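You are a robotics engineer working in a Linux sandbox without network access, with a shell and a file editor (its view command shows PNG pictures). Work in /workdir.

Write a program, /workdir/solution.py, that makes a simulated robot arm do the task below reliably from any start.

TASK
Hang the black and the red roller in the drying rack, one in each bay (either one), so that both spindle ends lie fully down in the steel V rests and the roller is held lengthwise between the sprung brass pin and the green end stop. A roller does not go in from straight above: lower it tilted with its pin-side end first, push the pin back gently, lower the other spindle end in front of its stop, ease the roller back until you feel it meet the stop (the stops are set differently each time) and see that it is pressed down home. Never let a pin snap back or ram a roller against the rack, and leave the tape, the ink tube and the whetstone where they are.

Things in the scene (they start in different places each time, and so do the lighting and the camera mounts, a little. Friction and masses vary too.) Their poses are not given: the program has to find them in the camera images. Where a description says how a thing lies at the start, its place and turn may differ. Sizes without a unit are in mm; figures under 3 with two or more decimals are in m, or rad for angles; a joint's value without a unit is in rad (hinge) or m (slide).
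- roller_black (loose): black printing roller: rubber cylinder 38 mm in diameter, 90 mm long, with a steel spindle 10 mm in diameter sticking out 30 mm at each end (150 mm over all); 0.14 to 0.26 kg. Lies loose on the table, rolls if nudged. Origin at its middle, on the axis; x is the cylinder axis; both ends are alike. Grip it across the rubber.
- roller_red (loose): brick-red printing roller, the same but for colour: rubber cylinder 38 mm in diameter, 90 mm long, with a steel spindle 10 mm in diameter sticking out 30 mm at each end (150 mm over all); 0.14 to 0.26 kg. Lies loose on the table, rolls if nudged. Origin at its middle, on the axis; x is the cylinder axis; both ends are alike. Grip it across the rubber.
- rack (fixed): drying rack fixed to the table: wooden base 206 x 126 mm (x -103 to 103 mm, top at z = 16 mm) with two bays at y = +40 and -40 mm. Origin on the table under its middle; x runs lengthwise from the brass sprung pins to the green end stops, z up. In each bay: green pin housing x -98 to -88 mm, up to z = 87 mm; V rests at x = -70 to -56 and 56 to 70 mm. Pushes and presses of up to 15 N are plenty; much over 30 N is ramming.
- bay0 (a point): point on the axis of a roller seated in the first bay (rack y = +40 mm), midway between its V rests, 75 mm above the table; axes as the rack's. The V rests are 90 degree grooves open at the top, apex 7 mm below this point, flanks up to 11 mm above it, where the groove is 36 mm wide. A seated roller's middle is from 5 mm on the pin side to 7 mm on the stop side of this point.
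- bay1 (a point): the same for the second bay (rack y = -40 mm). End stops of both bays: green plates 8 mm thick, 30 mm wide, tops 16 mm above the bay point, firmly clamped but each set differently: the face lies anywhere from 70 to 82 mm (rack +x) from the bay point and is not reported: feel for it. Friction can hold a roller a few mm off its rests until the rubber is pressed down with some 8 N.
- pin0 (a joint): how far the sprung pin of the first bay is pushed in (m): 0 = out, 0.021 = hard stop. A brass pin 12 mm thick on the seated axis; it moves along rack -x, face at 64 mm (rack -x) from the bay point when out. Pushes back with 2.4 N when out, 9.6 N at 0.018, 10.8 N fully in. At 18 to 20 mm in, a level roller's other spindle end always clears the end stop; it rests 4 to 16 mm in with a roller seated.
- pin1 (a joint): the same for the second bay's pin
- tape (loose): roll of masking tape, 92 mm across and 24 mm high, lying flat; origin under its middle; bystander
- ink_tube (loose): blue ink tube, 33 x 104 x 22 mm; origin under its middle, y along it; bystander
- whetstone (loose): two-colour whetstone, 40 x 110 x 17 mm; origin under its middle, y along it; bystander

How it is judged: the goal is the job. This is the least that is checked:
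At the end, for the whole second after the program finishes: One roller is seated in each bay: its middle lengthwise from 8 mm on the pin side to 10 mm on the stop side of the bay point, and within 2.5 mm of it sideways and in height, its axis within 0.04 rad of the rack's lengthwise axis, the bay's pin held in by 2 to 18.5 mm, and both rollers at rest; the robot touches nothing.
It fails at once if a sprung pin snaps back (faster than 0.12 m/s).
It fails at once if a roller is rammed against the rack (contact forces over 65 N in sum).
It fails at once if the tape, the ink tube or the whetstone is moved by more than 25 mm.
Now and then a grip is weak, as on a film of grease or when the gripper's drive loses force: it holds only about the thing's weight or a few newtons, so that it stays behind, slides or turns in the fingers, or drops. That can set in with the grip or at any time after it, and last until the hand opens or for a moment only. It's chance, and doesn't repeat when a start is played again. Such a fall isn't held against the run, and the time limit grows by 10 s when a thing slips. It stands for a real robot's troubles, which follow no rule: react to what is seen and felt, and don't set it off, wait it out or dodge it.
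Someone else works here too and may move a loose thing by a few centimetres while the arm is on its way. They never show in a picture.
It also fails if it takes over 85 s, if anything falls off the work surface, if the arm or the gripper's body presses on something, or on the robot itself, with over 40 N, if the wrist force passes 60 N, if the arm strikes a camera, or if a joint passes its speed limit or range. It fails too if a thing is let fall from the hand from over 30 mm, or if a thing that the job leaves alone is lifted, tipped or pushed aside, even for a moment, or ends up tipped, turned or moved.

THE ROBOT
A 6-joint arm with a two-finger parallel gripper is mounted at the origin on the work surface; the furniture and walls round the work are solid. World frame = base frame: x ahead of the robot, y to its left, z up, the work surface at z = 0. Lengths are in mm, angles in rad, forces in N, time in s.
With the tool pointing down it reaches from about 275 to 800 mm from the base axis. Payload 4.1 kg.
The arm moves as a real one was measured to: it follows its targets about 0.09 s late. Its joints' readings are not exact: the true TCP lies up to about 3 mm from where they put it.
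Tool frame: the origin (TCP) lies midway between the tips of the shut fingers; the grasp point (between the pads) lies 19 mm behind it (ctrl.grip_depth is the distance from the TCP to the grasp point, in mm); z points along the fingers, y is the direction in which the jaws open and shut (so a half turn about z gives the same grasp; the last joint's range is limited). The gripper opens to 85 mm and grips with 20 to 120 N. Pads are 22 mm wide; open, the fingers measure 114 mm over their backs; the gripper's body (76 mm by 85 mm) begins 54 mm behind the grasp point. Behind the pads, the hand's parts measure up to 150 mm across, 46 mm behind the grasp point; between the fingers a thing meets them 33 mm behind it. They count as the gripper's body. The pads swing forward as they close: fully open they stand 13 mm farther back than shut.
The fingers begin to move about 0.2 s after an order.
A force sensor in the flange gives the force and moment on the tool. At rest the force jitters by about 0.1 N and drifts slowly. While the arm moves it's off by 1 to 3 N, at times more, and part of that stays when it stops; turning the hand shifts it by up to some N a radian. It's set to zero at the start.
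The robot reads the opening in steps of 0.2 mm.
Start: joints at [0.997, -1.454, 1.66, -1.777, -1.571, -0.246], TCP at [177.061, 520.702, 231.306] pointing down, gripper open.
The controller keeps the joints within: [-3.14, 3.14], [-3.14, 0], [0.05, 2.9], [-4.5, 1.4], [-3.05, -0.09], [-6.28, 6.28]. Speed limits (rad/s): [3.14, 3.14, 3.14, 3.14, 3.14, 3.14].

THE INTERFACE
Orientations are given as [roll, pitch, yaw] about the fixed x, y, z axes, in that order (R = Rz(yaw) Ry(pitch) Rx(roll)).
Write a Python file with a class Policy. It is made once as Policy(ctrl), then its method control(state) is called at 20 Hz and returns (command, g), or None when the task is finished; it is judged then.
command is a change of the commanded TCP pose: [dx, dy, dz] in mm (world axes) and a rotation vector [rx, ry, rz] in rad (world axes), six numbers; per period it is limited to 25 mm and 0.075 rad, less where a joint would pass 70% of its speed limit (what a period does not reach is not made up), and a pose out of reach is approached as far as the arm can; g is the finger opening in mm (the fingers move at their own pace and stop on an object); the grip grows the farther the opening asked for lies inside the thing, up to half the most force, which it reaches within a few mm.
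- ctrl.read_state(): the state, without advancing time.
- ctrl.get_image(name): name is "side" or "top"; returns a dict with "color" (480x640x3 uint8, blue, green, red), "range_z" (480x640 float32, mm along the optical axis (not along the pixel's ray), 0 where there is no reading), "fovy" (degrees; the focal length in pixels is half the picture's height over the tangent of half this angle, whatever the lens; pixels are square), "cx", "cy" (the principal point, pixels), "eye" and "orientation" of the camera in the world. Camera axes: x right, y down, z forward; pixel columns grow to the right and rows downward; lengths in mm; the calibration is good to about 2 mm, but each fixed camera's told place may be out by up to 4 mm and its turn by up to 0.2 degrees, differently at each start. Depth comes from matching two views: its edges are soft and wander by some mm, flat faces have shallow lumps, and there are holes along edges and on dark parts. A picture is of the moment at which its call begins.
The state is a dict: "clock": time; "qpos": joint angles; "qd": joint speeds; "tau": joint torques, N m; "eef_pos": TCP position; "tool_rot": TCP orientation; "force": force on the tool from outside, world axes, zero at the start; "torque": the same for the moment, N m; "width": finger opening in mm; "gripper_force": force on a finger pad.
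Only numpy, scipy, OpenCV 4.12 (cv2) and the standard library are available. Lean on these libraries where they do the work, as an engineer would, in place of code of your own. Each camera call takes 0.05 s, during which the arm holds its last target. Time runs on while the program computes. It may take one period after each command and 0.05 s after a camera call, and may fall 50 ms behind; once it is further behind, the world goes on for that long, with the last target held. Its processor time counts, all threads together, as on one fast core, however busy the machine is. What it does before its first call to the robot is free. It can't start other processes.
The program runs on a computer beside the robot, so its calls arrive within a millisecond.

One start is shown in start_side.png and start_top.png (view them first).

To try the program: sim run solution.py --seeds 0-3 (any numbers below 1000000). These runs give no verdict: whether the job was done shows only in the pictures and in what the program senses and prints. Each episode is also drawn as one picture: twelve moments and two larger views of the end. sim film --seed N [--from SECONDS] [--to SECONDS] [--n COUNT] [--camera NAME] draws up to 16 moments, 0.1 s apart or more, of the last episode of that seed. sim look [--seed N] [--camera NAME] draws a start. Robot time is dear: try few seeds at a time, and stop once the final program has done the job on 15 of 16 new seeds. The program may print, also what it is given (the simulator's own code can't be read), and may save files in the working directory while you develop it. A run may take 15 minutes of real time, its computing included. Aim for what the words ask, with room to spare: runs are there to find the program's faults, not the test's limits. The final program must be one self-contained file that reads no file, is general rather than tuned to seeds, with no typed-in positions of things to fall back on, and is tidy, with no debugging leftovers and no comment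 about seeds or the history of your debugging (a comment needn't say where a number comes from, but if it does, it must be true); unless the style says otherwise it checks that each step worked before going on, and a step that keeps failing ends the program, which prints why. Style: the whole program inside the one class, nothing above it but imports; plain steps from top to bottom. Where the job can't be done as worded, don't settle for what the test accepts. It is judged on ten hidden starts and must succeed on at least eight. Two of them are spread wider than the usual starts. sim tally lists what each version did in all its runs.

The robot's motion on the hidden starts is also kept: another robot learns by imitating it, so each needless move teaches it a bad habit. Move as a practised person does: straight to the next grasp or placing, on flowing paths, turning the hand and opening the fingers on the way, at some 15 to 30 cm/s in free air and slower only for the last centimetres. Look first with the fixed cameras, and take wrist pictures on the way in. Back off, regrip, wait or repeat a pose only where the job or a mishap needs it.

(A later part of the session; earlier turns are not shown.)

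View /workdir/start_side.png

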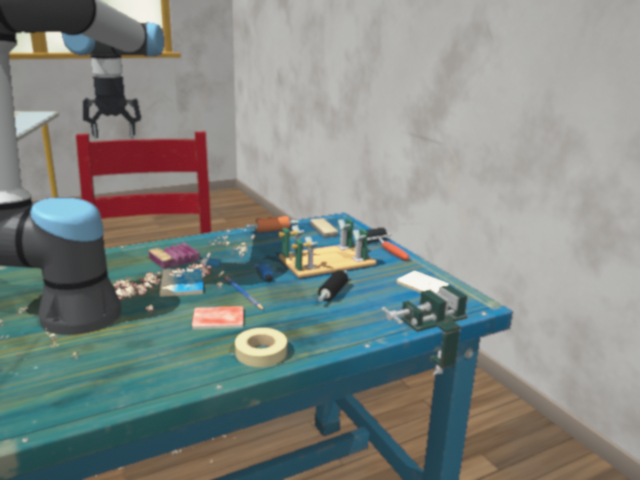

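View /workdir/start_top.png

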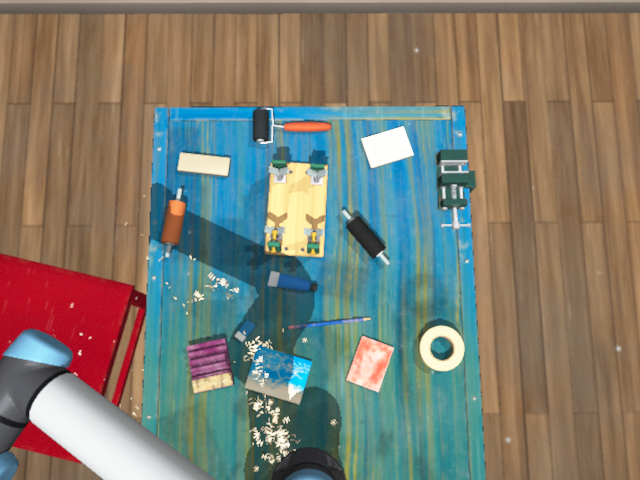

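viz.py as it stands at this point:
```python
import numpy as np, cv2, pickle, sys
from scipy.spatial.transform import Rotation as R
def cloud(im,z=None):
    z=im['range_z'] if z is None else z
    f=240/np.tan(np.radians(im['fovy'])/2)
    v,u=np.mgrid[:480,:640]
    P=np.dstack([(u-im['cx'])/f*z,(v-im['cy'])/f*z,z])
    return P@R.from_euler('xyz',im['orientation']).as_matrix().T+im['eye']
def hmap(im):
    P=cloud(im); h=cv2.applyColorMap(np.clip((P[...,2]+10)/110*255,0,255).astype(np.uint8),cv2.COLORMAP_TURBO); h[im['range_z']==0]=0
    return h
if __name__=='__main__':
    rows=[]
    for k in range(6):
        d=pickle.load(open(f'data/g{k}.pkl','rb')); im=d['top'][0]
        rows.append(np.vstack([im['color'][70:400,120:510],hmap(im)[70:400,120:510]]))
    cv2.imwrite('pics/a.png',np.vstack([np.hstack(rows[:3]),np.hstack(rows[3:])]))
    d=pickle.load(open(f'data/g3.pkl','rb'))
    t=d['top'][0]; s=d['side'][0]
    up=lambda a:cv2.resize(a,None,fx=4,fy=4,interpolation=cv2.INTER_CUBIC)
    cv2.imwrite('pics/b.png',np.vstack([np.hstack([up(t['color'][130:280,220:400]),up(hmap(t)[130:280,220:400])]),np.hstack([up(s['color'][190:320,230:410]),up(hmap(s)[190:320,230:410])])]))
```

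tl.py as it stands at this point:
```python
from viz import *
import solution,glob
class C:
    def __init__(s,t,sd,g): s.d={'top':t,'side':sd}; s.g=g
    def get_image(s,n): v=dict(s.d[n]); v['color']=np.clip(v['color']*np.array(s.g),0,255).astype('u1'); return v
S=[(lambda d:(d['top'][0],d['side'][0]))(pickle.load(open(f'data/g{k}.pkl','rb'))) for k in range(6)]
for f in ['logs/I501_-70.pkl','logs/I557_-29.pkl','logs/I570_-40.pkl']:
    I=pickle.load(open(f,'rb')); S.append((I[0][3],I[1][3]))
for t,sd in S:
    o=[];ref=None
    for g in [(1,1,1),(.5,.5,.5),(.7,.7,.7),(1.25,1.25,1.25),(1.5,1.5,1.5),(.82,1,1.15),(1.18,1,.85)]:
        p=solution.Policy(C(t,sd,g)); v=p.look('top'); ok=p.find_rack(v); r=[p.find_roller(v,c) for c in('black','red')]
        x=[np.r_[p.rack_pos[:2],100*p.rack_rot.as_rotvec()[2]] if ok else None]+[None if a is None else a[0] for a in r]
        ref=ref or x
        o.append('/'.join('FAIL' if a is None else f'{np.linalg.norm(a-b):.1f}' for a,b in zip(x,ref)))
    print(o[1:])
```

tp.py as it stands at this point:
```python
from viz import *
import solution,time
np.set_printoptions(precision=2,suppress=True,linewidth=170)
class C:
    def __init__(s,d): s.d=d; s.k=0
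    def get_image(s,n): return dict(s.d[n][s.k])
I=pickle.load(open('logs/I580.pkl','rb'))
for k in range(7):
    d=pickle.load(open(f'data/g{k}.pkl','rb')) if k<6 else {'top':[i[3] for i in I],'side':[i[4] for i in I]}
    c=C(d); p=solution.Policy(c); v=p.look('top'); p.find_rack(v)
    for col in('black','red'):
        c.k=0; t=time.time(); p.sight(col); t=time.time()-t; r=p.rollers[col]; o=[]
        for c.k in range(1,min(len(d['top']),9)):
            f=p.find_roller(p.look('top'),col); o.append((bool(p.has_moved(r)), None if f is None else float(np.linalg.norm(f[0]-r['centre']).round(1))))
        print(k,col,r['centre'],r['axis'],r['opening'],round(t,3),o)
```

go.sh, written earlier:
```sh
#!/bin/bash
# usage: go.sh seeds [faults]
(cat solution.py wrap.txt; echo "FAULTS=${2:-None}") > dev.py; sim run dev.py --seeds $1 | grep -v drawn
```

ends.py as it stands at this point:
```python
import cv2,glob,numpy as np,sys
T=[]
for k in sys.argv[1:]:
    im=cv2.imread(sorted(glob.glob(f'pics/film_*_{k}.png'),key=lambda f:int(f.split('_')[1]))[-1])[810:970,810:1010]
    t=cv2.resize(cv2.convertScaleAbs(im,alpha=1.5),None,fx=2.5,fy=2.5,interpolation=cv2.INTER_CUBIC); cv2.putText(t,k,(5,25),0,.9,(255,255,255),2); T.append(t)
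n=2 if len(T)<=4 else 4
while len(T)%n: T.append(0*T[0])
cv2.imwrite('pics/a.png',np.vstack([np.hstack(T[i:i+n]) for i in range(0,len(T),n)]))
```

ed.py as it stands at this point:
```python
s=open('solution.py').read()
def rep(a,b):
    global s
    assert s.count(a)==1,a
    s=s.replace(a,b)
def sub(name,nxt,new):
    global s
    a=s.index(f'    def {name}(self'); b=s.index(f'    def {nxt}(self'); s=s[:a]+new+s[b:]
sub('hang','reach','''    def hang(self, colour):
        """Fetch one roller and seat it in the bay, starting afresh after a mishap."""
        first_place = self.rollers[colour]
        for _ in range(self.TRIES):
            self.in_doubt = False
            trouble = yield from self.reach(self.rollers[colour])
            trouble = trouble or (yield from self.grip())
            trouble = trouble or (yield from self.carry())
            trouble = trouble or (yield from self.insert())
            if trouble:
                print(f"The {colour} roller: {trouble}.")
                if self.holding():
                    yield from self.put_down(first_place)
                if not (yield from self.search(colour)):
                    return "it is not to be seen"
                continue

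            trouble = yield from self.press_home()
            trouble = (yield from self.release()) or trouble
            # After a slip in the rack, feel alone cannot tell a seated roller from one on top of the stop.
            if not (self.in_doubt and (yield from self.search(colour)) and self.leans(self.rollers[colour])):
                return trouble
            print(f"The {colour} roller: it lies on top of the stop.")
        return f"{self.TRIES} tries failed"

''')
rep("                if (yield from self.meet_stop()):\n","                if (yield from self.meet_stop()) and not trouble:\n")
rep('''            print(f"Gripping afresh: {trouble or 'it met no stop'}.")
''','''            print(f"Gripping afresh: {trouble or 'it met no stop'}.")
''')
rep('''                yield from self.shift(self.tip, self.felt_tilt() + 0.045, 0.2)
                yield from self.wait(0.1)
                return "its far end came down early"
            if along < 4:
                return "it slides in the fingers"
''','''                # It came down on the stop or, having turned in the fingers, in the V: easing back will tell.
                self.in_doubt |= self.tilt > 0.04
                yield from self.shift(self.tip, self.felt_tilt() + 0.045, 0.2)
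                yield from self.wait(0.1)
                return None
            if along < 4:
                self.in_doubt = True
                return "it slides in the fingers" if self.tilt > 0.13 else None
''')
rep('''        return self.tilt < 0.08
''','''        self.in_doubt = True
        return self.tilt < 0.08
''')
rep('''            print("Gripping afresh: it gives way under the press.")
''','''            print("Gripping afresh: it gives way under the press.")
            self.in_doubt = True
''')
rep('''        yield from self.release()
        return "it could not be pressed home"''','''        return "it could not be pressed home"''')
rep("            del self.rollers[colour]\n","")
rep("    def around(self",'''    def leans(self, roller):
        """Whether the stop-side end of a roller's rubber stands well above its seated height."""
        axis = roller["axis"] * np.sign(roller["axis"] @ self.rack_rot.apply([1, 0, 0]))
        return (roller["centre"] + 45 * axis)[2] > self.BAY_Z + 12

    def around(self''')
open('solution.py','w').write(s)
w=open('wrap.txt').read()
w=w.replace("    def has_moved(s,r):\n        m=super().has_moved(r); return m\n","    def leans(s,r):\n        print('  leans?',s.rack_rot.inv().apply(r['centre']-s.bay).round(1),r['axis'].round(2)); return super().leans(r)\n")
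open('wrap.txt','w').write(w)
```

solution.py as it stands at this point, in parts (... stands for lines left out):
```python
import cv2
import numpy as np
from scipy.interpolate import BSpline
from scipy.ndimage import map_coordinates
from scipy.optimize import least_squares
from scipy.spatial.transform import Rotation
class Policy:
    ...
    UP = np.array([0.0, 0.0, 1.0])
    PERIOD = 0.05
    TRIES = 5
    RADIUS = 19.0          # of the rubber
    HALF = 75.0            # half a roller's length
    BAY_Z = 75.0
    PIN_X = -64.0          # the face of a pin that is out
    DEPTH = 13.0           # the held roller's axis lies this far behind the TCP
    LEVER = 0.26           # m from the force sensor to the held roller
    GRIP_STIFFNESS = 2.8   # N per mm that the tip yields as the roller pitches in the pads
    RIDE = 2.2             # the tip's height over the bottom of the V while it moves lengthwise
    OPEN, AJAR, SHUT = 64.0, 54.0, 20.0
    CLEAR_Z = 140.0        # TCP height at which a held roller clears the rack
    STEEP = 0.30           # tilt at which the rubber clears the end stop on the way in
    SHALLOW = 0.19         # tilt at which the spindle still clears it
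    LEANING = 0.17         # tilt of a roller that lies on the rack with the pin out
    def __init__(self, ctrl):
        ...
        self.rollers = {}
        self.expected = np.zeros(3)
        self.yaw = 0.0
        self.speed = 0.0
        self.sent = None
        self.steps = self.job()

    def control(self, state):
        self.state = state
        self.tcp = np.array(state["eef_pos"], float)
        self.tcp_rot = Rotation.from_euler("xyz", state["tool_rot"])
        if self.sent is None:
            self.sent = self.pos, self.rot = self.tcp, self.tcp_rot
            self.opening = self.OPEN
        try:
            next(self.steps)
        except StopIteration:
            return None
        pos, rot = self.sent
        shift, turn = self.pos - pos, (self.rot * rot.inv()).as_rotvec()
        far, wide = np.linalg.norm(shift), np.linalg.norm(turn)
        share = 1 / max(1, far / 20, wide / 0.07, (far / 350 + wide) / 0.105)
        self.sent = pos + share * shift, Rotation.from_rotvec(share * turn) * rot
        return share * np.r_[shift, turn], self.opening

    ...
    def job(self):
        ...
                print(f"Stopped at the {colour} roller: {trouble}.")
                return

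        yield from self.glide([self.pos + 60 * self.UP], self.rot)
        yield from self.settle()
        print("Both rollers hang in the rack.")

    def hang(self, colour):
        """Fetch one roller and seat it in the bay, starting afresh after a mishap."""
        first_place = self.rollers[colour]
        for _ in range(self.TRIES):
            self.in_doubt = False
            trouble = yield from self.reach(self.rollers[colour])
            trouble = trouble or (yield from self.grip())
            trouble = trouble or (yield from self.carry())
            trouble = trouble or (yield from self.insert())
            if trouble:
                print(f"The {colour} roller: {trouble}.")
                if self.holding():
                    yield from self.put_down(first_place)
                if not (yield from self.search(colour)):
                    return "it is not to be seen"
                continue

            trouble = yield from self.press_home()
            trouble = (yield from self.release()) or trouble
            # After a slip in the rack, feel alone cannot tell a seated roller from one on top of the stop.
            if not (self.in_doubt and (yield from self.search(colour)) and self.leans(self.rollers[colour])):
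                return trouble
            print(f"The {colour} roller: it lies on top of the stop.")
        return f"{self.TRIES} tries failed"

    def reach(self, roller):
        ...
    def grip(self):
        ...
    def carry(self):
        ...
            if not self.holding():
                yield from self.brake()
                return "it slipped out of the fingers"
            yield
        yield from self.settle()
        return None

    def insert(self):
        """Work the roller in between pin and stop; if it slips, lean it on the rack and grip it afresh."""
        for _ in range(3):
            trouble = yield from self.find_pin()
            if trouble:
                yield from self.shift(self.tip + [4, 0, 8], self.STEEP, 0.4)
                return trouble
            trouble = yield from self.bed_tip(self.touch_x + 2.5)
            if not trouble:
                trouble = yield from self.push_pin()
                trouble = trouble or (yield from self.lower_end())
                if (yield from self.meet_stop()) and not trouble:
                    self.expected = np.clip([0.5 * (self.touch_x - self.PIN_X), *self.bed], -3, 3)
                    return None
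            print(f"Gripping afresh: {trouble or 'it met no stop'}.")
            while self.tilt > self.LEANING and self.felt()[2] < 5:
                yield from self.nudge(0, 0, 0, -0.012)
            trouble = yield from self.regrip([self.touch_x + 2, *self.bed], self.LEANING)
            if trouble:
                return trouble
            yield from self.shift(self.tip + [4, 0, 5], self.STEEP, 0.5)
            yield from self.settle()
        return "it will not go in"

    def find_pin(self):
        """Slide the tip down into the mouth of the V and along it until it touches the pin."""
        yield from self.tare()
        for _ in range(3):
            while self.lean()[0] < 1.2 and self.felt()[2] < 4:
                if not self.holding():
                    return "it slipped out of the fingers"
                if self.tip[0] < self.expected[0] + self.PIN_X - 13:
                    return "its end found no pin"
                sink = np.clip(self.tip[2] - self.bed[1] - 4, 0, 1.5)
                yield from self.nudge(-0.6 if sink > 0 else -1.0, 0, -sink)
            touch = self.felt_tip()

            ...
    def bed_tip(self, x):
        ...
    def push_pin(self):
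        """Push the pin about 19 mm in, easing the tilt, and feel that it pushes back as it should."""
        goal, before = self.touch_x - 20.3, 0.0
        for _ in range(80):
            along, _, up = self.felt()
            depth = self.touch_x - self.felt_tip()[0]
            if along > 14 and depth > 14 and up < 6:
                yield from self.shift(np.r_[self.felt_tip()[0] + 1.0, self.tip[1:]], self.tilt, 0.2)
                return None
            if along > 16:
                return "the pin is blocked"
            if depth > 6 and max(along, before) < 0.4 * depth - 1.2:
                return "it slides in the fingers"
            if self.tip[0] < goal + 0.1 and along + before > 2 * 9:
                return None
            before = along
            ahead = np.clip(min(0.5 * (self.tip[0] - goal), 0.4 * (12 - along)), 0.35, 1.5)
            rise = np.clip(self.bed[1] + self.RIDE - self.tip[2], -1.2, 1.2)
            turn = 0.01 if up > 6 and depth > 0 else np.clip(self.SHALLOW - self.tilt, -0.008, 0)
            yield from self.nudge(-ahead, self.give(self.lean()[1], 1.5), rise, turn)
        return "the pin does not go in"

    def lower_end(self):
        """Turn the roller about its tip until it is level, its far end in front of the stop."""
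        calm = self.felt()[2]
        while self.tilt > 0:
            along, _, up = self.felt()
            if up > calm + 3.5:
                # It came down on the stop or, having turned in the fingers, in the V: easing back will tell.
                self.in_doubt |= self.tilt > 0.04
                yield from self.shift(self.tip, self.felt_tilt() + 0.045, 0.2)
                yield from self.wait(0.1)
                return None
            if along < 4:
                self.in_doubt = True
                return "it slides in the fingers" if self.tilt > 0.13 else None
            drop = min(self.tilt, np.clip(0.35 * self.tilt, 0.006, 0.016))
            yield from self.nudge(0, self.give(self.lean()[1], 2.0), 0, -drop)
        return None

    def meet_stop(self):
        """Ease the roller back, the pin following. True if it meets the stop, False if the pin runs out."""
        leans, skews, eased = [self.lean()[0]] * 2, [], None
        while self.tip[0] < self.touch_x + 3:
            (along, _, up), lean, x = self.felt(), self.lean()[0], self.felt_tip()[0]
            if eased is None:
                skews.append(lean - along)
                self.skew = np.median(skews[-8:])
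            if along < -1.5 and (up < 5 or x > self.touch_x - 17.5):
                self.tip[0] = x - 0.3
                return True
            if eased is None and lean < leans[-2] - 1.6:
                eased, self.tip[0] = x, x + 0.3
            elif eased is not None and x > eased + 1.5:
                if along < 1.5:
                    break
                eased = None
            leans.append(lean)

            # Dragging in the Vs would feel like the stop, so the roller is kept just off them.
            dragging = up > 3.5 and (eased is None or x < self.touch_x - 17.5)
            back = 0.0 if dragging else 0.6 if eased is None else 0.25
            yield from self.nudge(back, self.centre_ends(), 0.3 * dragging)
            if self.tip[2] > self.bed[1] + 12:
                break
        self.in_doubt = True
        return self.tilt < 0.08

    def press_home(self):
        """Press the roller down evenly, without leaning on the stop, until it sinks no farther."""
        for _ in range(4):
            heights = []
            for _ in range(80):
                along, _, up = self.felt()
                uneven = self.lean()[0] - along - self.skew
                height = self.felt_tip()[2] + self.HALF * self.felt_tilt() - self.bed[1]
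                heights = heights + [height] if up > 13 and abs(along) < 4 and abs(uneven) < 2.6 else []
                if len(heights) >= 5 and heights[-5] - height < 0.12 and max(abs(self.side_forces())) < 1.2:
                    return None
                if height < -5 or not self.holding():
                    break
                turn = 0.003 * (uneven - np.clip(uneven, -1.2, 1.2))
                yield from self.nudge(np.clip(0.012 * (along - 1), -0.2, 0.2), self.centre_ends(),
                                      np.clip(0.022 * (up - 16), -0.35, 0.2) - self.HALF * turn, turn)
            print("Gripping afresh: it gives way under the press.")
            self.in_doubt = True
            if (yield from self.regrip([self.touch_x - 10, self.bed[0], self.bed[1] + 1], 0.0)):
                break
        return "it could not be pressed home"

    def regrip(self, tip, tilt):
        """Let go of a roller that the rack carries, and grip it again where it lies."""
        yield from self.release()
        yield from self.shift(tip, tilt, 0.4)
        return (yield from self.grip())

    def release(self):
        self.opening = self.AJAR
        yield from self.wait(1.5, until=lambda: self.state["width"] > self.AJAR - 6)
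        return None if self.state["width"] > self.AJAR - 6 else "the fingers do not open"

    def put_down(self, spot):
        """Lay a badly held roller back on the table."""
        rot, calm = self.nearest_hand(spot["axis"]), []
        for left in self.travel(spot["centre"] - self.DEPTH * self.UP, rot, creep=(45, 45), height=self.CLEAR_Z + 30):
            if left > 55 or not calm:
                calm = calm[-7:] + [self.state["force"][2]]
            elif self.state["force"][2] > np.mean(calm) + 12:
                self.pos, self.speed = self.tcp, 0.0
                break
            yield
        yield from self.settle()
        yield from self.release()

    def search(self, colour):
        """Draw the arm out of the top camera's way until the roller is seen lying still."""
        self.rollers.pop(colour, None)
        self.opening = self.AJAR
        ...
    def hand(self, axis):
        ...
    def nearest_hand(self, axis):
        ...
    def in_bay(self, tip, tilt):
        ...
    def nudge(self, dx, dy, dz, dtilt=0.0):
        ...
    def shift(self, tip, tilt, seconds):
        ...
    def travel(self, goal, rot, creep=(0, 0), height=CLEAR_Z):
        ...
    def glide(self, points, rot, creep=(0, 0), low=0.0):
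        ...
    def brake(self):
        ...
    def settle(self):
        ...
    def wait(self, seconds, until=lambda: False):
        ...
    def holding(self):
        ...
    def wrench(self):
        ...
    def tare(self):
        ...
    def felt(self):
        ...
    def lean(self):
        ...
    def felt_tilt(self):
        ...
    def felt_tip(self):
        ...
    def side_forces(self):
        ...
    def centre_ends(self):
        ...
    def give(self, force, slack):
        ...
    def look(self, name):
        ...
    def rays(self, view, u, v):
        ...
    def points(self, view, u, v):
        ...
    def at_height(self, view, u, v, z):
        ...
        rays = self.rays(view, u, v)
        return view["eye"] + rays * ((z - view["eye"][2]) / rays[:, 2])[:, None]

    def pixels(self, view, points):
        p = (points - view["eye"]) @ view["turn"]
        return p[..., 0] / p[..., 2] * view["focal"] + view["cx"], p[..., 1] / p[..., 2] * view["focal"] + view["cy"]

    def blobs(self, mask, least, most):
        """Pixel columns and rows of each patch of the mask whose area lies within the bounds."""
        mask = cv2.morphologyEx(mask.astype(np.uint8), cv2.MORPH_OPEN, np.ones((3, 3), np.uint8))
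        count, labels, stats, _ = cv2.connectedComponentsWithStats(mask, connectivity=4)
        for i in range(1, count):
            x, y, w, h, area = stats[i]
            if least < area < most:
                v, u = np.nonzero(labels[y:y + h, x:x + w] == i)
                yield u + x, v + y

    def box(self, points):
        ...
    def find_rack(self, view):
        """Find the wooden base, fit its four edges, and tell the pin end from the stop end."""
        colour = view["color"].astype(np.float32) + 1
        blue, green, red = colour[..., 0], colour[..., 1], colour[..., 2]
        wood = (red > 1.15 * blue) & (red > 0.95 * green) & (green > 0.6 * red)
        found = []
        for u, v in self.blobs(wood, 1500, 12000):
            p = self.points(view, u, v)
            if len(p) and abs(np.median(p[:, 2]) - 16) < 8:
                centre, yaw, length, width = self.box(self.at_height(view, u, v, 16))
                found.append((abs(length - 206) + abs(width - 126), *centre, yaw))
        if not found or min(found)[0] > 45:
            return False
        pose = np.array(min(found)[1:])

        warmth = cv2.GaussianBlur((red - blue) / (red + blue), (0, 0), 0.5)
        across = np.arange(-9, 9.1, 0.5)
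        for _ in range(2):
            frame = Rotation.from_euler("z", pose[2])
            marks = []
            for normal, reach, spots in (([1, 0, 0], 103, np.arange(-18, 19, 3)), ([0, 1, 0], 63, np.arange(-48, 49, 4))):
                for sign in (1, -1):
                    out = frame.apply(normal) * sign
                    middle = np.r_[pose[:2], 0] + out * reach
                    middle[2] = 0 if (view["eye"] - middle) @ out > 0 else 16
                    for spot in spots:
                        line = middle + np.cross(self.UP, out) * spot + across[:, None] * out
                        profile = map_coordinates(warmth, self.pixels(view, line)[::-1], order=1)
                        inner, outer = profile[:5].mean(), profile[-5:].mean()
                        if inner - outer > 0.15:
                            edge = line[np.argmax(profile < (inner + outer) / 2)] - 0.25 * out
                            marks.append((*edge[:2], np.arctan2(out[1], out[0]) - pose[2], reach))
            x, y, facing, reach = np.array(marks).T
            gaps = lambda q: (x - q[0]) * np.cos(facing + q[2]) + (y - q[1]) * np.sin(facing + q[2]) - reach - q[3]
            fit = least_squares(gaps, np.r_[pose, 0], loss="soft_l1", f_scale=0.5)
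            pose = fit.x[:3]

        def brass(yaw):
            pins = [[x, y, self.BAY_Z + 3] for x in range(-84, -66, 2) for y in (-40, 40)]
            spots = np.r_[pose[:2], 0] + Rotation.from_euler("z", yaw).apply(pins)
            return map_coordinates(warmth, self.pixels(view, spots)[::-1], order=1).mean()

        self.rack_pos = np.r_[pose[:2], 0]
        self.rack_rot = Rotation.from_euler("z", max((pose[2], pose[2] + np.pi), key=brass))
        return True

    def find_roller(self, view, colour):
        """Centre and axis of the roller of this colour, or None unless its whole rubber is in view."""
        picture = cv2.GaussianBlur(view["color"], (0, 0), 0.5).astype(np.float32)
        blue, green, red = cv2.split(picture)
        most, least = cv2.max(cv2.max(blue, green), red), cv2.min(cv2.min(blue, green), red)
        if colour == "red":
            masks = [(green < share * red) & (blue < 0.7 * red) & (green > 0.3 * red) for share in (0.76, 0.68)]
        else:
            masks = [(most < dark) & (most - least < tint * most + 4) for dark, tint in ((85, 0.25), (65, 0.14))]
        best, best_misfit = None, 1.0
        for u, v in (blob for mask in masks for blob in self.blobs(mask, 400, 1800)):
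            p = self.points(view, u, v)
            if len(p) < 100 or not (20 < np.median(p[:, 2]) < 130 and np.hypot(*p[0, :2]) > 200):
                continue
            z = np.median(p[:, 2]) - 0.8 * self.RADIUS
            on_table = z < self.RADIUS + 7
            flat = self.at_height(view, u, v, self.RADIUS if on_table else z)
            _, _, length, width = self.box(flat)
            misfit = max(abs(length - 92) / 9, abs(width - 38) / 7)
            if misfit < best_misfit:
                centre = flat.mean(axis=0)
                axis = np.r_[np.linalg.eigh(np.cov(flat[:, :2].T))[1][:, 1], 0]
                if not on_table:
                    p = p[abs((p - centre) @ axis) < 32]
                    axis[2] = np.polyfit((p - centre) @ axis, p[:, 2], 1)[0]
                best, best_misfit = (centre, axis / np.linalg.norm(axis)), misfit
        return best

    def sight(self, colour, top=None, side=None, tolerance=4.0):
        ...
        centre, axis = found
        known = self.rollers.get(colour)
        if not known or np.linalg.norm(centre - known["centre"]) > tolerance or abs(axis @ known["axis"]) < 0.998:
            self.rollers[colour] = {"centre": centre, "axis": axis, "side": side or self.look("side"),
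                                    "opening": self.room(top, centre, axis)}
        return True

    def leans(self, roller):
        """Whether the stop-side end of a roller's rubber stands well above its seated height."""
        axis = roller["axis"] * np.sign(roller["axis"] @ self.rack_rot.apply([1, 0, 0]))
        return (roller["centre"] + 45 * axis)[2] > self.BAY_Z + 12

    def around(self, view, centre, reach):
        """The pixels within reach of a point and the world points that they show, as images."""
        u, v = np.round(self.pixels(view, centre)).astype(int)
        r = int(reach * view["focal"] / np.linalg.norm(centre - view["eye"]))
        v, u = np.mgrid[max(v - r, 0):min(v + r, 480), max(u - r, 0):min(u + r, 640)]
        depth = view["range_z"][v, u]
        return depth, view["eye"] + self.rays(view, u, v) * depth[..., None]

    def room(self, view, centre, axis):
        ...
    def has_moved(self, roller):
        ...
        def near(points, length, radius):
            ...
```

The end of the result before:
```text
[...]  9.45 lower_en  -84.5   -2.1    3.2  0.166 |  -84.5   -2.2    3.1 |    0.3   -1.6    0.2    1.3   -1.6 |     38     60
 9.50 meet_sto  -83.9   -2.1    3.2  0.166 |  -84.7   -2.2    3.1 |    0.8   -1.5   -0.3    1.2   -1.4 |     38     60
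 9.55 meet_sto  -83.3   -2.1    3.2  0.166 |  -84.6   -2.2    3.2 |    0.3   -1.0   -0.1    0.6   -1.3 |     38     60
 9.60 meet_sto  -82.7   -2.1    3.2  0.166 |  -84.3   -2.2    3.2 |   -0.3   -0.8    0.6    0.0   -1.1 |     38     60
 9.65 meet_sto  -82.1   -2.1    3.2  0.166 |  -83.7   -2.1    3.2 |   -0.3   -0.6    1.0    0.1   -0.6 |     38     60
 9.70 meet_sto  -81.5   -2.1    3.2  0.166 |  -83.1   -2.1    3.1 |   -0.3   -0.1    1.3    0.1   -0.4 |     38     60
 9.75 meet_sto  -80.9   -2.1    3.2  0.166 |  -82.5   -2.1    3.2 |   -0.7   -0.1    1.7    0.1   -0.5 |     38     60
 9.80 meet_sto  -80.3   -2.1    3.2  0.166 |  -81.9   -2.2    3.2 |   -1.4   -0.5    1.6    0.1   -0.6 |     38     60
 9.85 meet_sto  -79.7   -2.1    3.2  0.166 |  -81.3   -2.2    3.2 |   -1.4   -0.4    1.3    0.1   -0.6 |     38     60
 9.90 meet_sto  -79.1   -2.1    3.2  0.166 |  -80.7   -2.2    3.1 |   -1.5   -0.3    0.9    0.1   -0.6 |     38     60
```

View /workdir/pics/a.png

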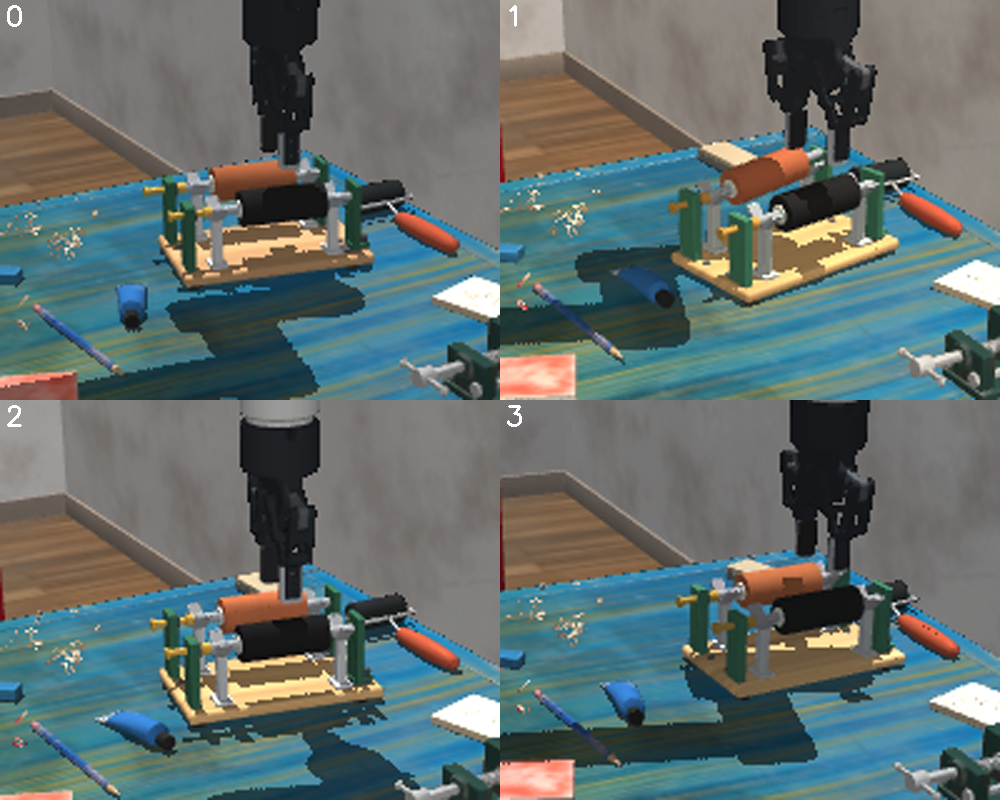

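```bash
cd /workdir; cat > tv.py <<'E'
from viz import *
import solution
np.set_printoptions(precision=1,suppress=True,linewidth=170)
T=[]
for k in ('569_-13','592_9','560_-0','580_41'):
    I=pickle.load(open(f'logs/I{k}.pkl','rb')); _,rp,rr=pickle.load(open(f'logs/L{k}.pkl','rb')); rr=R.from_rotvec(rr); p=solution.Policy(None)
    for t,n,tcp,v in I:
        if t<8 or (n=='top' and np.hypot(*tcp[:2])>340): continue
        bay=rp+rr.apply([0,40,75]); _,P=p.around(v,bay,120); Q=rr.inv().apply((P-bay).reshape(-1,3))
        if n=='top':
            Q=Q[(abs(Q[:,1])<8)&(Q[:,2]<60)]
            print(k,round(t,1),n,np.array([np.median(Q[abs(Q[:,0]-x)<5,2])-18.5 for x in range(-40,55,10)]), p.find_roller(v,'red'))
        else:
            print(k,round(t,1),n,tcp,[int(((abs(Q[:,1])<22)&(Q[:,0]>15)&(Q[:,0]<45)&(abs(Q[:,2]-z)<2)).sum()) for z in range(12,44,4)])
        u,w=np.round(p.pixels(v,bay)).astype(int); T.append(cv2.resize(v['color'][w-45:w+45,u-50:u+50],None,fx=3,fy=3,interpolation=cv2.INTER_CUBIC)); cv2.putText(T[-1],f'{k} {t:.1f}',(3,15),0,.5,(255,255,255))
while len(T)%5: T.append(0*T[0])
cv2.imwrite('pics/a.png',np.vstack([np.hstack(T[i:i+5]) for i in range(0,len(T),5)]))
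E
python3 tv.py
```

View /workdir/pics/a.png

```text
569_-13 17.2 top [-2.8  1.7  3.4  5.3  6.8  7.1  8.8  9.6  7.4 -3. ] (array([566.3,  25.9,  79.9]), array([-1. , -0.2, -0. ]))
569_-13 17.2 side [315.  -65.3 169.9] [13, 20, 30, 2, 0, 0, 0, 0]
569_-13 17.4 top [-10.4   4.6   4.3   5.4   6.6   6.6   7.7   8.4   8.1  -0.9] (array([565.8,  25.9,  81.7]), array([-1. , -0.2, -0.1]))
569_-13 18.5 side [ 456.4 -200.4  104.1] [0, 0, 0, 0, 0, 0, 0, 0]
592_9 17.0 top [-3.5  0.1 -0.4 -0.6 -2.  -0.1  1.1  1.5  1.2 -8.7] (array([594.9,  48.2,  75.4]), array([-1. , -0. , -0.1]))
592_9 17.0 side [318.2 -52.4 169.8] [26, 3, 0, 0, 0, 0, 0, 0]
592_9 17.1 top [-7.7  0.9  0.1 -0.1  0.4  0.1  0.1  0.6  0.1 -7.7] (array([594.9,  48.2,  75.3]), array([-1. , -0. , -0.1]))
592_9 18.7 side [ 475.5 -157.5  101.8] [0, 0, 0, 0, 0, 0, 0, 0]
592_9 20.1 top [-6.9 -0.5  0.5 -0.9 -0.7 -1.3 -0.9  0.6  0.4 -7. ] (array([594.7,  48.1,  74.9]), array([-1. , -0. ,  0.1]))
592_9 20.1 side [ 271.2 -172.6  169.9] [19, 6, 0, 0, 0, 0, 0, 0]
592_9 20.2 top [ -8.7  -0.7   0.2   0.9   0.   -0.5   0.4   0.8  -1.1 -11.6] (array([594.8,  48.1,  74.7]), array([-1., -0.,  0.]))
592_9 21.4 side [ 462.9 -135.9  104.2] [0, 2, 0, 0, 0, 0, 0, 0]
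560_-0 13.9 top [-27.1  -6.8   5.3   6.6   8.5   8.6  10.5  12.8  14.1  17. ] (array([582.7,  36.1,  84.2]), array([-1. ,  0.2, -0.2]))
560_-0 13.9 side [314.2  72.6 169.7] [10, 8, 12, 20, 29, 32, 0, 0]
560_-0 14.1 top [-33.2  -5.1   4.9   6.5   7.9   8.5  11.6  14.7  16.6  16.7] (array([582.8,  36.1,  84.1]), array([-1. ,  0.2, -0.2]))
560_-0 15.0 side [505.5  45.8 134.3] [4, 10, 9, 20, 28, 25, 0, 0]
560_-0 28.6 side [ 457.5 -140.7  101.7] [4, 4, 2, 0, 0, 0, 0, 0]
560_-0 29.9 top [-12.6  -1.7  -2.6  -3.1  -2.1  -2.8  -2.1  -2.   -0.6  -1.2] (array([575.5,  37.2,  73.3]), array([-1. ,  0.2,  0.1]))
560_-0 29.9 side [ 276.4 -166.5  169.6] [30, 19, 0, 0, 0, 0, 0, 0]
560_-0 30.0 top [-16.7  -1.   -0.1  -1.6  -1.6  -1.9  -2.   -0.8   0.8  -0.8] (array([575.3,  37.1,  74.2]), array([-1. ,  0.2, -0. ]))
560_-0 31.2 side [ 473.8 -149.9   99.1] [0, 0, 0, 0, 0, 0, 0, 0]
580_41 17.2 side [ 493.4 -106.5   99.5] [12, 14, 4, 0, 0, 0, 0, 0]
```

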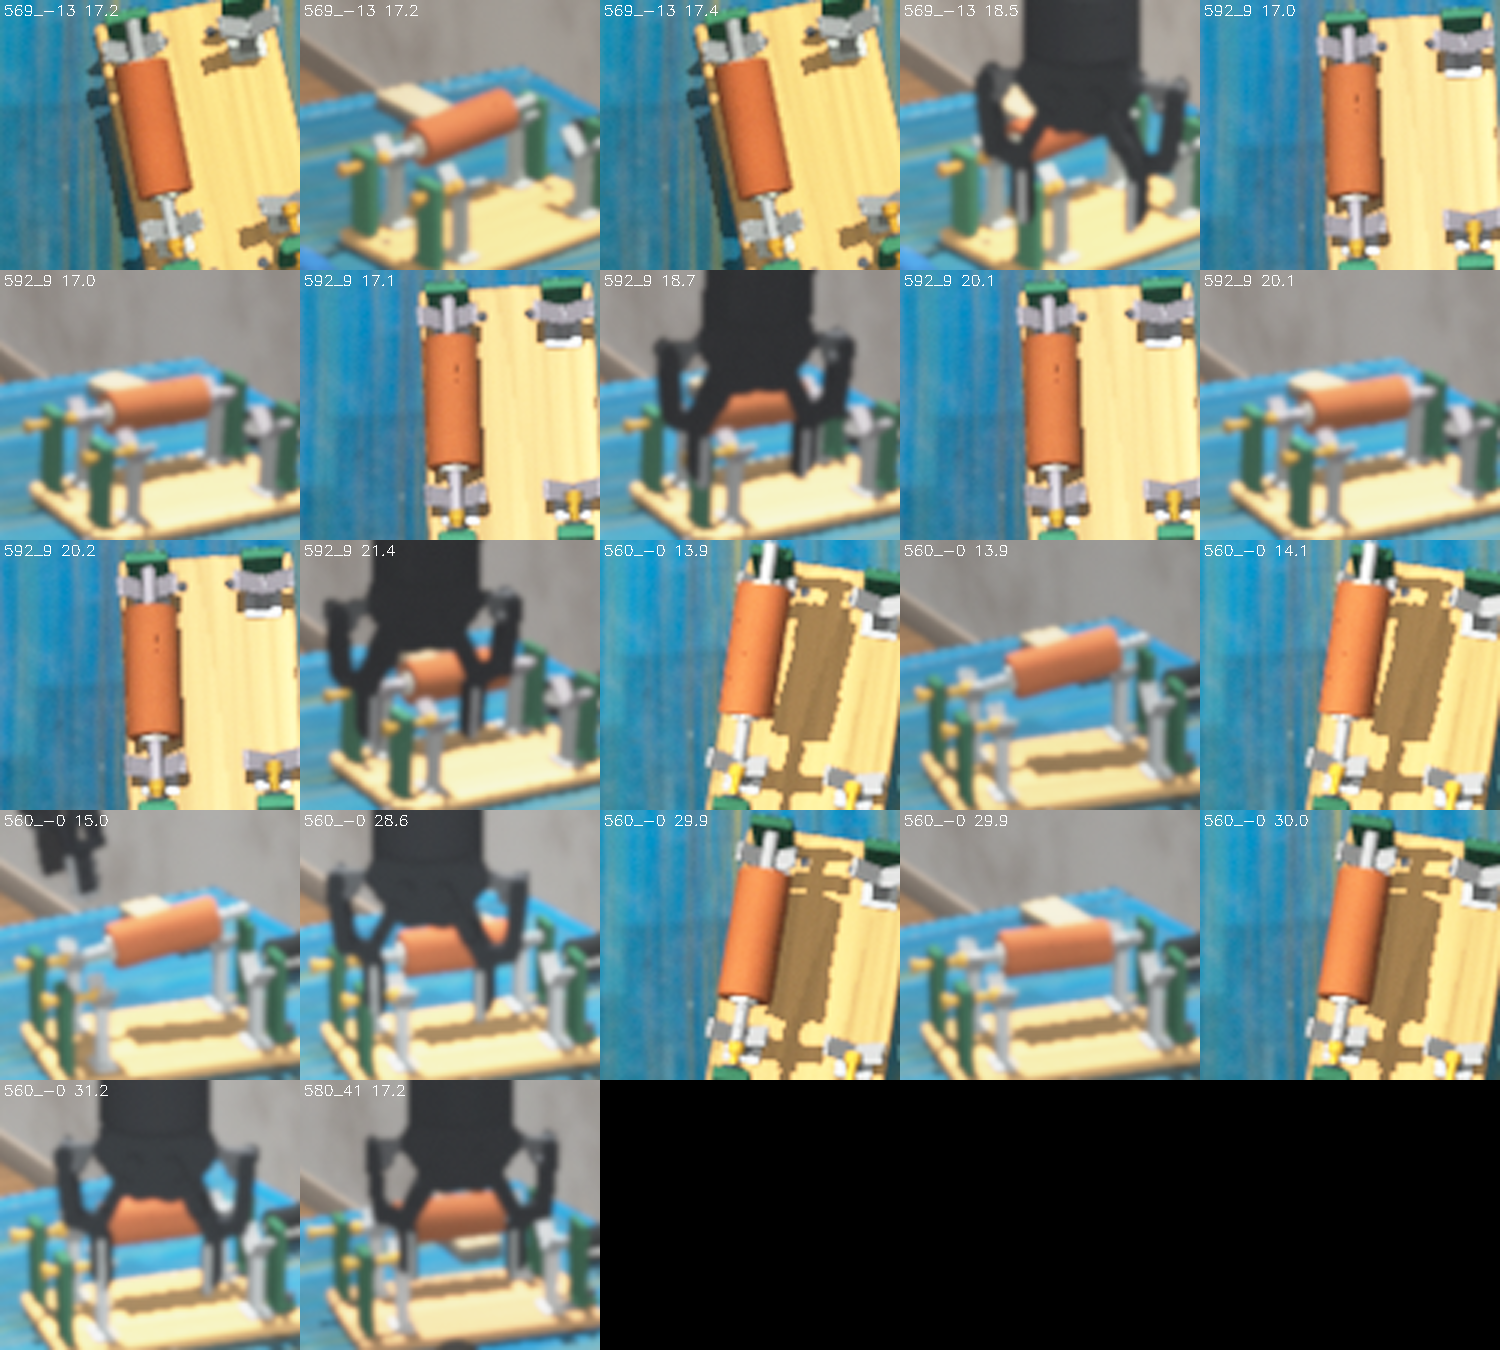

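```bash
cd /workdir; cat > ed.py <<'E'
s=open('solution.py').read()
def rep(a,b):
    global s
    assert s.count(a)==1,a
    s=s.replace(a,b)
def sub(name,nxt,new):
    global s
    a=s.index(f'    def {name}(self'); b=s.index(f'    def {nxt}(self'); s=s[:a]+new+s[b:]
sub('hang','reach','''    def hang(self, colour):
        """Fetch one roller and seat it in the bay, starting afresh after a mishap."""
        first_place = self.rollers[colour]
        for _ in range(self.TRIES):
            trouble = yield from self.reach(self.rollers[colour])
            trouble = trouble or (yield from self.grip())
            trouble = trouble or (yield from self.carry())
            trouble = trouble or (yield from self.insert())
            if not trouble:
                return (yield from self.release())
            print(f"The {colour} roller: {trouble}.")
            if self.holding():
                yield from self.put_down(first_place)
            if not (yield from self.search(colour)):
                return "it is not to be seen"
        return f"{self.TRIES} tries failed"

''')
sub('insert','find_pin','''    def insert(self):
        """Seat the held roller; if it slips on the way, lean it on the rack and grip it afresh."""
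        for _ in range(3):
            self.in_doubt = False
            trouble = yield from self.find_pin()
            if trouble:
                yield from self.shift(self.tip + [4, 0, 8], self.STEEP, 0.4)
                return trouble
            trouble = yield from self.bed_tip(self.touch_x + 2.5)
            if not trouble:
                trouble = yield from self.push_pin()
                trouble = trouble or (yield from self.lower_end())
                trouble = (yield from self.meet_stop()) or trouble
                trouble = trouble or (yield from self.press_home())
                if self.in_doubt:
                    trouble = trouble or (yield from self.try_stop())
                    trouble = trouble or (yield from self.press_home())
            if not trouble:
                self.expected = np.clip([0.5 * (self.touch_x - self.PIN_X), *self.bed], -3, 3)
                return None

            print(f"Gripping afresh: {trouble}.")
            while self.tilt > self.LEANING and self.felt()[2] < 5:
                yield from self.nudge(0, 0, 0, -0.012)
            trouble = yield from self.regrip([self.touch_x + 2, *self.bed], self.LEANING)
            if trouble:
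                return trouble
            yield from self.shift(self.tip + [4, 0, 5], self.STEEP, 0.5)
            yield from self.settle()
        return "it will not go in"

''')
rep('''"""Ease the roller back, the pin following. True if it meets the stop, False if the pin runs out."""''','''"""Ease the roller back, the pin following, until it meets the stop or the pin runs out."""''')
rep('''                self.tip[0] = x - 0.3
                return True
''','''                self.tip[0] = x - 0.3
                return None
''')
rep("        return self.tilt < 0.08\n",'''        return None if self.tilt < 0.08 else "it met no stop"\n''')
rep('''            if along < 4:
                self.in_doubt = True
                return "it slides in the fingers" if self.tilt > 0.13 else None
''','')
rep('''            along, _, up = self.felt()
            if up > calm + 3.5:''','''            along, _, up = self.felt()
            if along < 5 and up < calm + 7:
                self.in_doubt = True
                return "it slides in the fingers" if self.tilt > 0.13 else None
            if up > calm + 3.5:''')
sub('press_home','release','''    def press_home(self):
        """Press the roller down evenly, without leaning on the stop, until it sinks no farther."""
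        slack = 1.0
        for _ in range(4):
            heights, uneven = [], 0.0
            for _ in range(100):
                along, _, up = self.felt()
                uneven += 0.5 * (self.lean()[0] - along - self.skew - uneven)
                height = self.felt_tip()[2] + self.HALF * self.felt_tilt() - self.bed[1]
                heights = heights + [height] if up > 13 and abs(along) < 4 else []
                still = len(heights) >= 5 and heights[-5] - height < 0.12
                if still and abs(uneven) < 2 * slack and max(abs(self.side_forces())) < 1.2:
                    return None
                if height < (-5 if up < 9 else -12) or not self.holding():
                    break
                turn = 0.004 * (uneven - np.clip(uneven, -slack, slack))
                sink = np.clip(0.022 * (16 - up), -0.2, 0.35) if height < 5 or up > 9 else 1.0
                yield from self.nudge(np.clip(0.012 * (along - 1), -0.2, 0.2), self.centre_ends(),
                                      -sink - self.HALF * turn, turn)
            print("Gripping afresh: it gives way under the press.")
            self.in_doubt, self.skew, slack = True, 0.0, 0.3
            trouble = yield from self.regrip([self.touch_x - 10, self.bed[0], self.bed[1] + 1], 0.0)
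            if trouble:
                return trouble
        return "it could not be pressed home"

    def try_stop(self):
        """After a slip, make sure that the far end is in front of the stop and not on top of it."""
        yield from self.shift(self.tip + [0, 0, 2.5], self.tilt, 0.2)
        yield from self.wait(0.1)
        start, met = self.tip, False
        while not met and self.tip[0] < start[0] + 2.5:
            yield from self.nudge(0.2, 0, 0)
            met = self.felt()[0] < -5
        yield from self.shift(start, self.tilt, 0.15)
        return None if met else "it lies on top of the stop"

    def regrip(self, tip, tilt):
        """Let go of a roller that the rack carries, and grip it again where it lies."""
        yield from self.release()
        yield from self.shift(tip, tilt, 0.4)
        yield from self.tare()
        return (yield from self.grip())

''')
a=s.index("    def leans("); b=s.index("    def around("); s=s[:a]+s[b:]

# seeing
rep('''    def blobs(self''','''    def raised(self, view):
        """Mask of what stands on the table, with a margin for the depth's soft edges."""
        v, u = np.ogrid[:480, :640]
        right, down, ahead = view["turn"][2]
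        slope = right * (u - view["cx"]) / view["focal"] + down * (v - view["cy"]) / view["focal"] + ahead
        height = cv2.medianBlur((view["eye"][2] + view["range_z"] * slope).astype(np.float32), 5)
        return cv2.dilate((height > 8).astype(np.uint8), np.ones((5, 5), np.uint8)) > 0

    def blobs(self''')
rep('''        wood = (red > 1.15 * blue) & (red > 0.95 * green) & (green > 0.6 * red)
        found = []
        for u, v in self.blobs(wood, 1500, 12000):
''','''        yellowish = self.raised(view) & (red > 0.85 * green) & (green > 0.6 * red)
        masks = [yellowish & (red > ratio * blue) for ratio in (0.98, 1.15, 1.4)]
        found = []
        for u, v in (blob for mask in masks for blob in self.blobs(mask, 1500, 12000)):
''')
a=s.index('        if colour == "red":'); b=s.index('        best, best_misfit = None')
s=s[:a]+'''        if colour == "red":
            masks = [(green < share * red) & (blue < 0.8 * red) & (green > 0.3 * red) for share in (0.68, 0.76, 0.9)]
        else:
            masks = [(most < dark) & (most - least < tint * most + 4) for dark, tint in ((65, 0.14), (85, 0.25), (100, 0.36))]
        masks = np.array(masks) & self.raised(view)
'''+s[b:]
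rep('''                    p = p[abs((p - centre) @ axis) < 32]
                    axis[2] = np.polyfit((p - centre) @ axis, p[:, 2], 1)[0]
''','''                    along, across = (p - centre) @ axis, (p - centre) @ np.cross(axis, self.UP)
                    ridge = (abs(along) < 30) & (abs(across) < 9)
                    axis[2], top = np.polyfit(along[ridge], p[ridge, 2], 1)
                    centre[2] = top - self.RADIUS + 1
''')
open('solution.py','w').write(s)
w=open('wrap.txt').read()
a=w.index("    def leans"); b=w.index("    def control"); w=w[:a]+w[b:]
open('wrap.txt','w').write(w)
E
python3 ed.py; python3 tl.py; python3 tp.py | cut -c1-90; python3 tv.py | grep top | cut -c70-; ./go.sh 1 "{None:dict(ph='lower_end',k=1,g=37.95)}"; ./go.sh 0 "{None:dict(ph='lower_end',k=0,g=37.9)}"; python3 ends.py 0 1
```

View /workdir/pics/a.png

```text
['0.0/0.5/0.1', '0.1/0.1/0.1', '0.1/0.6/0.7', '0.3/0.6/FAIL', '0.2/7.5/0.4', '0.1/0.4/0.0']
['0.2/0.1/0.0', '0.1/0.2/0.1', '0.2/0.1/0.1', '0.6/0.5/0.4', '0.3/0.6/0.3', '0.1/0.3/0.1']
['0.2/0.4/0.0', '0.0/0.3/0.0', '0.3/0.1/0.1', '0.3/0.5/0.1', '0.1/FAIL/0.1', '0.3/0.3/0.0']
['0.0/0.5/0.1', '0.0/0.3/0.1', '0.2/0.4/0.1', '0.3/0.4/0.3', '0.1/0.5/0.3', '0.2/0.5/0.2']
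['0.0/0.1/0.0', '0.0/0.1/0.1', '0.4/0.2/0.1', '0.4/0.6/FAIL', '0.1/0.4/0.5', '0.1/0.3/0.7']
['0.0/0.1/0.0', '0.1/0.0/0.0', '0.2/0.2/0.2', '0.1/0.1/0.1', '0.3/0.4/0.0', '0.1/0.1/0.1']
['0.0/0.4/0.0', '0.0/0.3/0.0', '0.6/0.3/0.2', '0.9/0.1/FAIL', '0.5/0.4/0.2', '0.2/0.1/0.1']
['0.1/0.2/0.1', '0.0/0.1/0.0', '0.1/0.3/0.0', '0.1/0.2/0.0', '0.4/0.7/0.1', '0.1/0.2/0.2']
['0.0/2.0/0.1', '0.0/0.9/0.0', '0.1/0.4/0.2', '0.1/0.7/0.1', '0.0/1.0/0.1', '0.0/FAIL/0.4']
0 black [ 457.15 -140.58   19.  ] [0.6 0.8 0. ] 64.0 0.034 [(False, 0.1), (False, 0.0)]
0 red [435.63 222.22  19.  ] [-0.91 -0.42  0.  ] 64.0 0.022 [(False, 0.1), (False, 0.0)]
1 black [ 475.44 -157.26   19.  ] [0.17 0.98 0.  ] 64.0 0.031 [(False, 0.1), (False, 0.1)]
1 red [457.48 163.16  19.  ] [0.16 0.99 0.  ] 64.0 0.025 [(False, 0.1), (False, 0.1)]
2 black [ 456.38 -200.35   19.  ] [0.67 0.74 0.  ] 64.0 0.034 [(False, 0.2), (False, 0.1)]
2 red [472.82 265.54  19.  ] [-0.57  0.82  0.  ] 64.0 0.026 [(False, 0.1), (False, 0.0)]
3 black [ 493.22 -106.11   19.  ] [0.43 0.9  0.  ] 64.0 0.035 [(False, 0.0), (False, 0.1)]
3 red [505.87 220.91  19.  ] [-0.74 -0.68  0.  ] 64.0 0.027 [(False, 0.0), (False, 0.1)]
4 black [426.21 196.38  19.  ] [0.5  0.87 0.  ] 64.0 0.034 [(False, 0.2), (False, 0.1)]
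4 red [ 475.84 -198.72   19.  ] [-1.    0.04  0.  ] 64.0 0.026 [(False, 0.1), (False, 0.0)
5 black [ 435.25 -300.69   19.  ] [0.57 0.82 0.  ] 64.0 0.034 [(False, 0.0), (False, 0.1)]
5 red [522.16 134.1   19.  ] [-0.9   0.43  0.  ] 64.0 0.026 [(False, 0.0), (False, 0.1)]
6 black [ 492.38 -105.64   19.  ] [0.43 0.9  0.  ] 64.0 0.034 [(False, 0.0), (False, 0.0),
6 red [505.05 221.42  19.  ] [-0.74 -0.68  0.  ] 64.0 0.026 [(False, 0.0), (False, 0.0), (
(array([566.3,  25.9,  82.1]), array([-1. , -0.2, -0.1]))
.1  -0.9] (array([565.8,  25.9,  82. ]), array([-1. , -0.2, -0.1]))
rray([594.9,  48.2,  75.3]), array([-1., -0., -0.]))
rray([594.9,  48.2,  75.6]), array([-1., -0., -0.]))
rray([594.7,  48.1,  74.8]), array([-1., -0.,  0.]))
 -11.6] (array([594.8,  48.1,  75.6]), array([-1., -0.,  0.]))
1  17. ] (array([582.7,  36.1,  85.4]), array([-1. ,  0.2, -0.2]))
6  16.7] (array([582.8,  36.1,  86.5]), array([-1. ,  0.2, -0.2]))
6  -1.2] (array([575.5,  37.2,  72.8]), array([-1. ,  0.2, -0. ]))
8  -0.8] (array([575.3,  37.1,  74.2]), array([-1. ,  0.2, -0. ]))
seed 1: ran (28.1 s)
  peaks (forces smoothed over 0.04 s; joint_speed as a share of its limit): {'wrist_N': 14.99, 'joint_speed': 0.55}
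  printed:
      inject {'ph': 'lower_end', 'k': 1, 'g': 37.95, 'on': True, 'done': True, 't': 0} 9.1
    Gripping afresh: it gives way under the press.
      t=11.6 touch -64.8 bed [-1.6 -0.9] tip [-83.6  -1.7 -13. ] felt [ 1.4 -0.8  3.7  1.9 -0.7] pin 18.7 yaw -0.0015 side [-0.4 -0.4]
      t=13.8 touch -64.8 bed [-1.6 -0.9] tip [-74.9  -1.6  -1.1] felt [-1.   1.9 14.6 -1.4  1.3] pin 10.1 yaw -0.0030 side [0.7 0.7]
      t=15.6 touch -64.8 bed [-1.6 -0.9] tip [-75.   -1.7  -1.3] felt [-0.8  0.8 14.2 -1.2  0.7] pin 10.2 yaw -0.0028 side [0.2 0.5]
      t=25.9 touch -61.3 bed [-2.6 -0.4] tip [-71.8  -2.7   1.3] felt [-1.6  3.1 14.1  0.2  1.8] pin 10.5 yaw 0.0066 side [1.1 0.7]
    Both rollers hang in the rack.
    log 569_-13 yaw 0.18
1 run
seed 0: ran (33.0 s)
  peaks (forces smoothed over 0.04 s; joint_speed as a share of its limit): {'wrist_N': 15.3, 'joint_speed': 0.52}
  printed:
    The red roller: it slipped out of the fingers.
      inject {'ph': 'lower_end', 'k': 0, 'g': 37.9, 'on': True, 'done': True, 't': 0} 13.55
    Gripping afresh: it gives way under the press.
      t=15.9 touch -63.8 bed [1.8 0. ] tip [-84.    1.8 -13.6] felt [ 0.2 -0.3  3.7  2.  -0.5] pin 20.2 yaw -0.0005 side [-0.2 -0.3]
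      t=17.9 touch -63.8 bed [1.8 0. ] tip [-73.8   1.5   0.4] felt [-2.8 -1.2 14.2 -2.7 -0.8] pin 10.1 yaw 0.0038 side [-0.5 -0.2]
      t=19.4 touch -63.8 bed [1.8 0. ] tip [-74.2   1.5   0.4] felt [-2.6 -1.5 14.5 -3.1 -1.1] pin 10.4 yaw 0.0035 side [-0.6 -0.5]
      t=30.8 touch -65.8 bed [ 2.  -0.5] tip [-70.7   2.    0.3] felt [-2.5  0.1 14.7 -0.  -0.4] pin 4.9 yaw 0.0028 side [-0.3 -0.1]
    Both rollers hang in the rack.
    log 580_41 yaw -0.21
1 run
```

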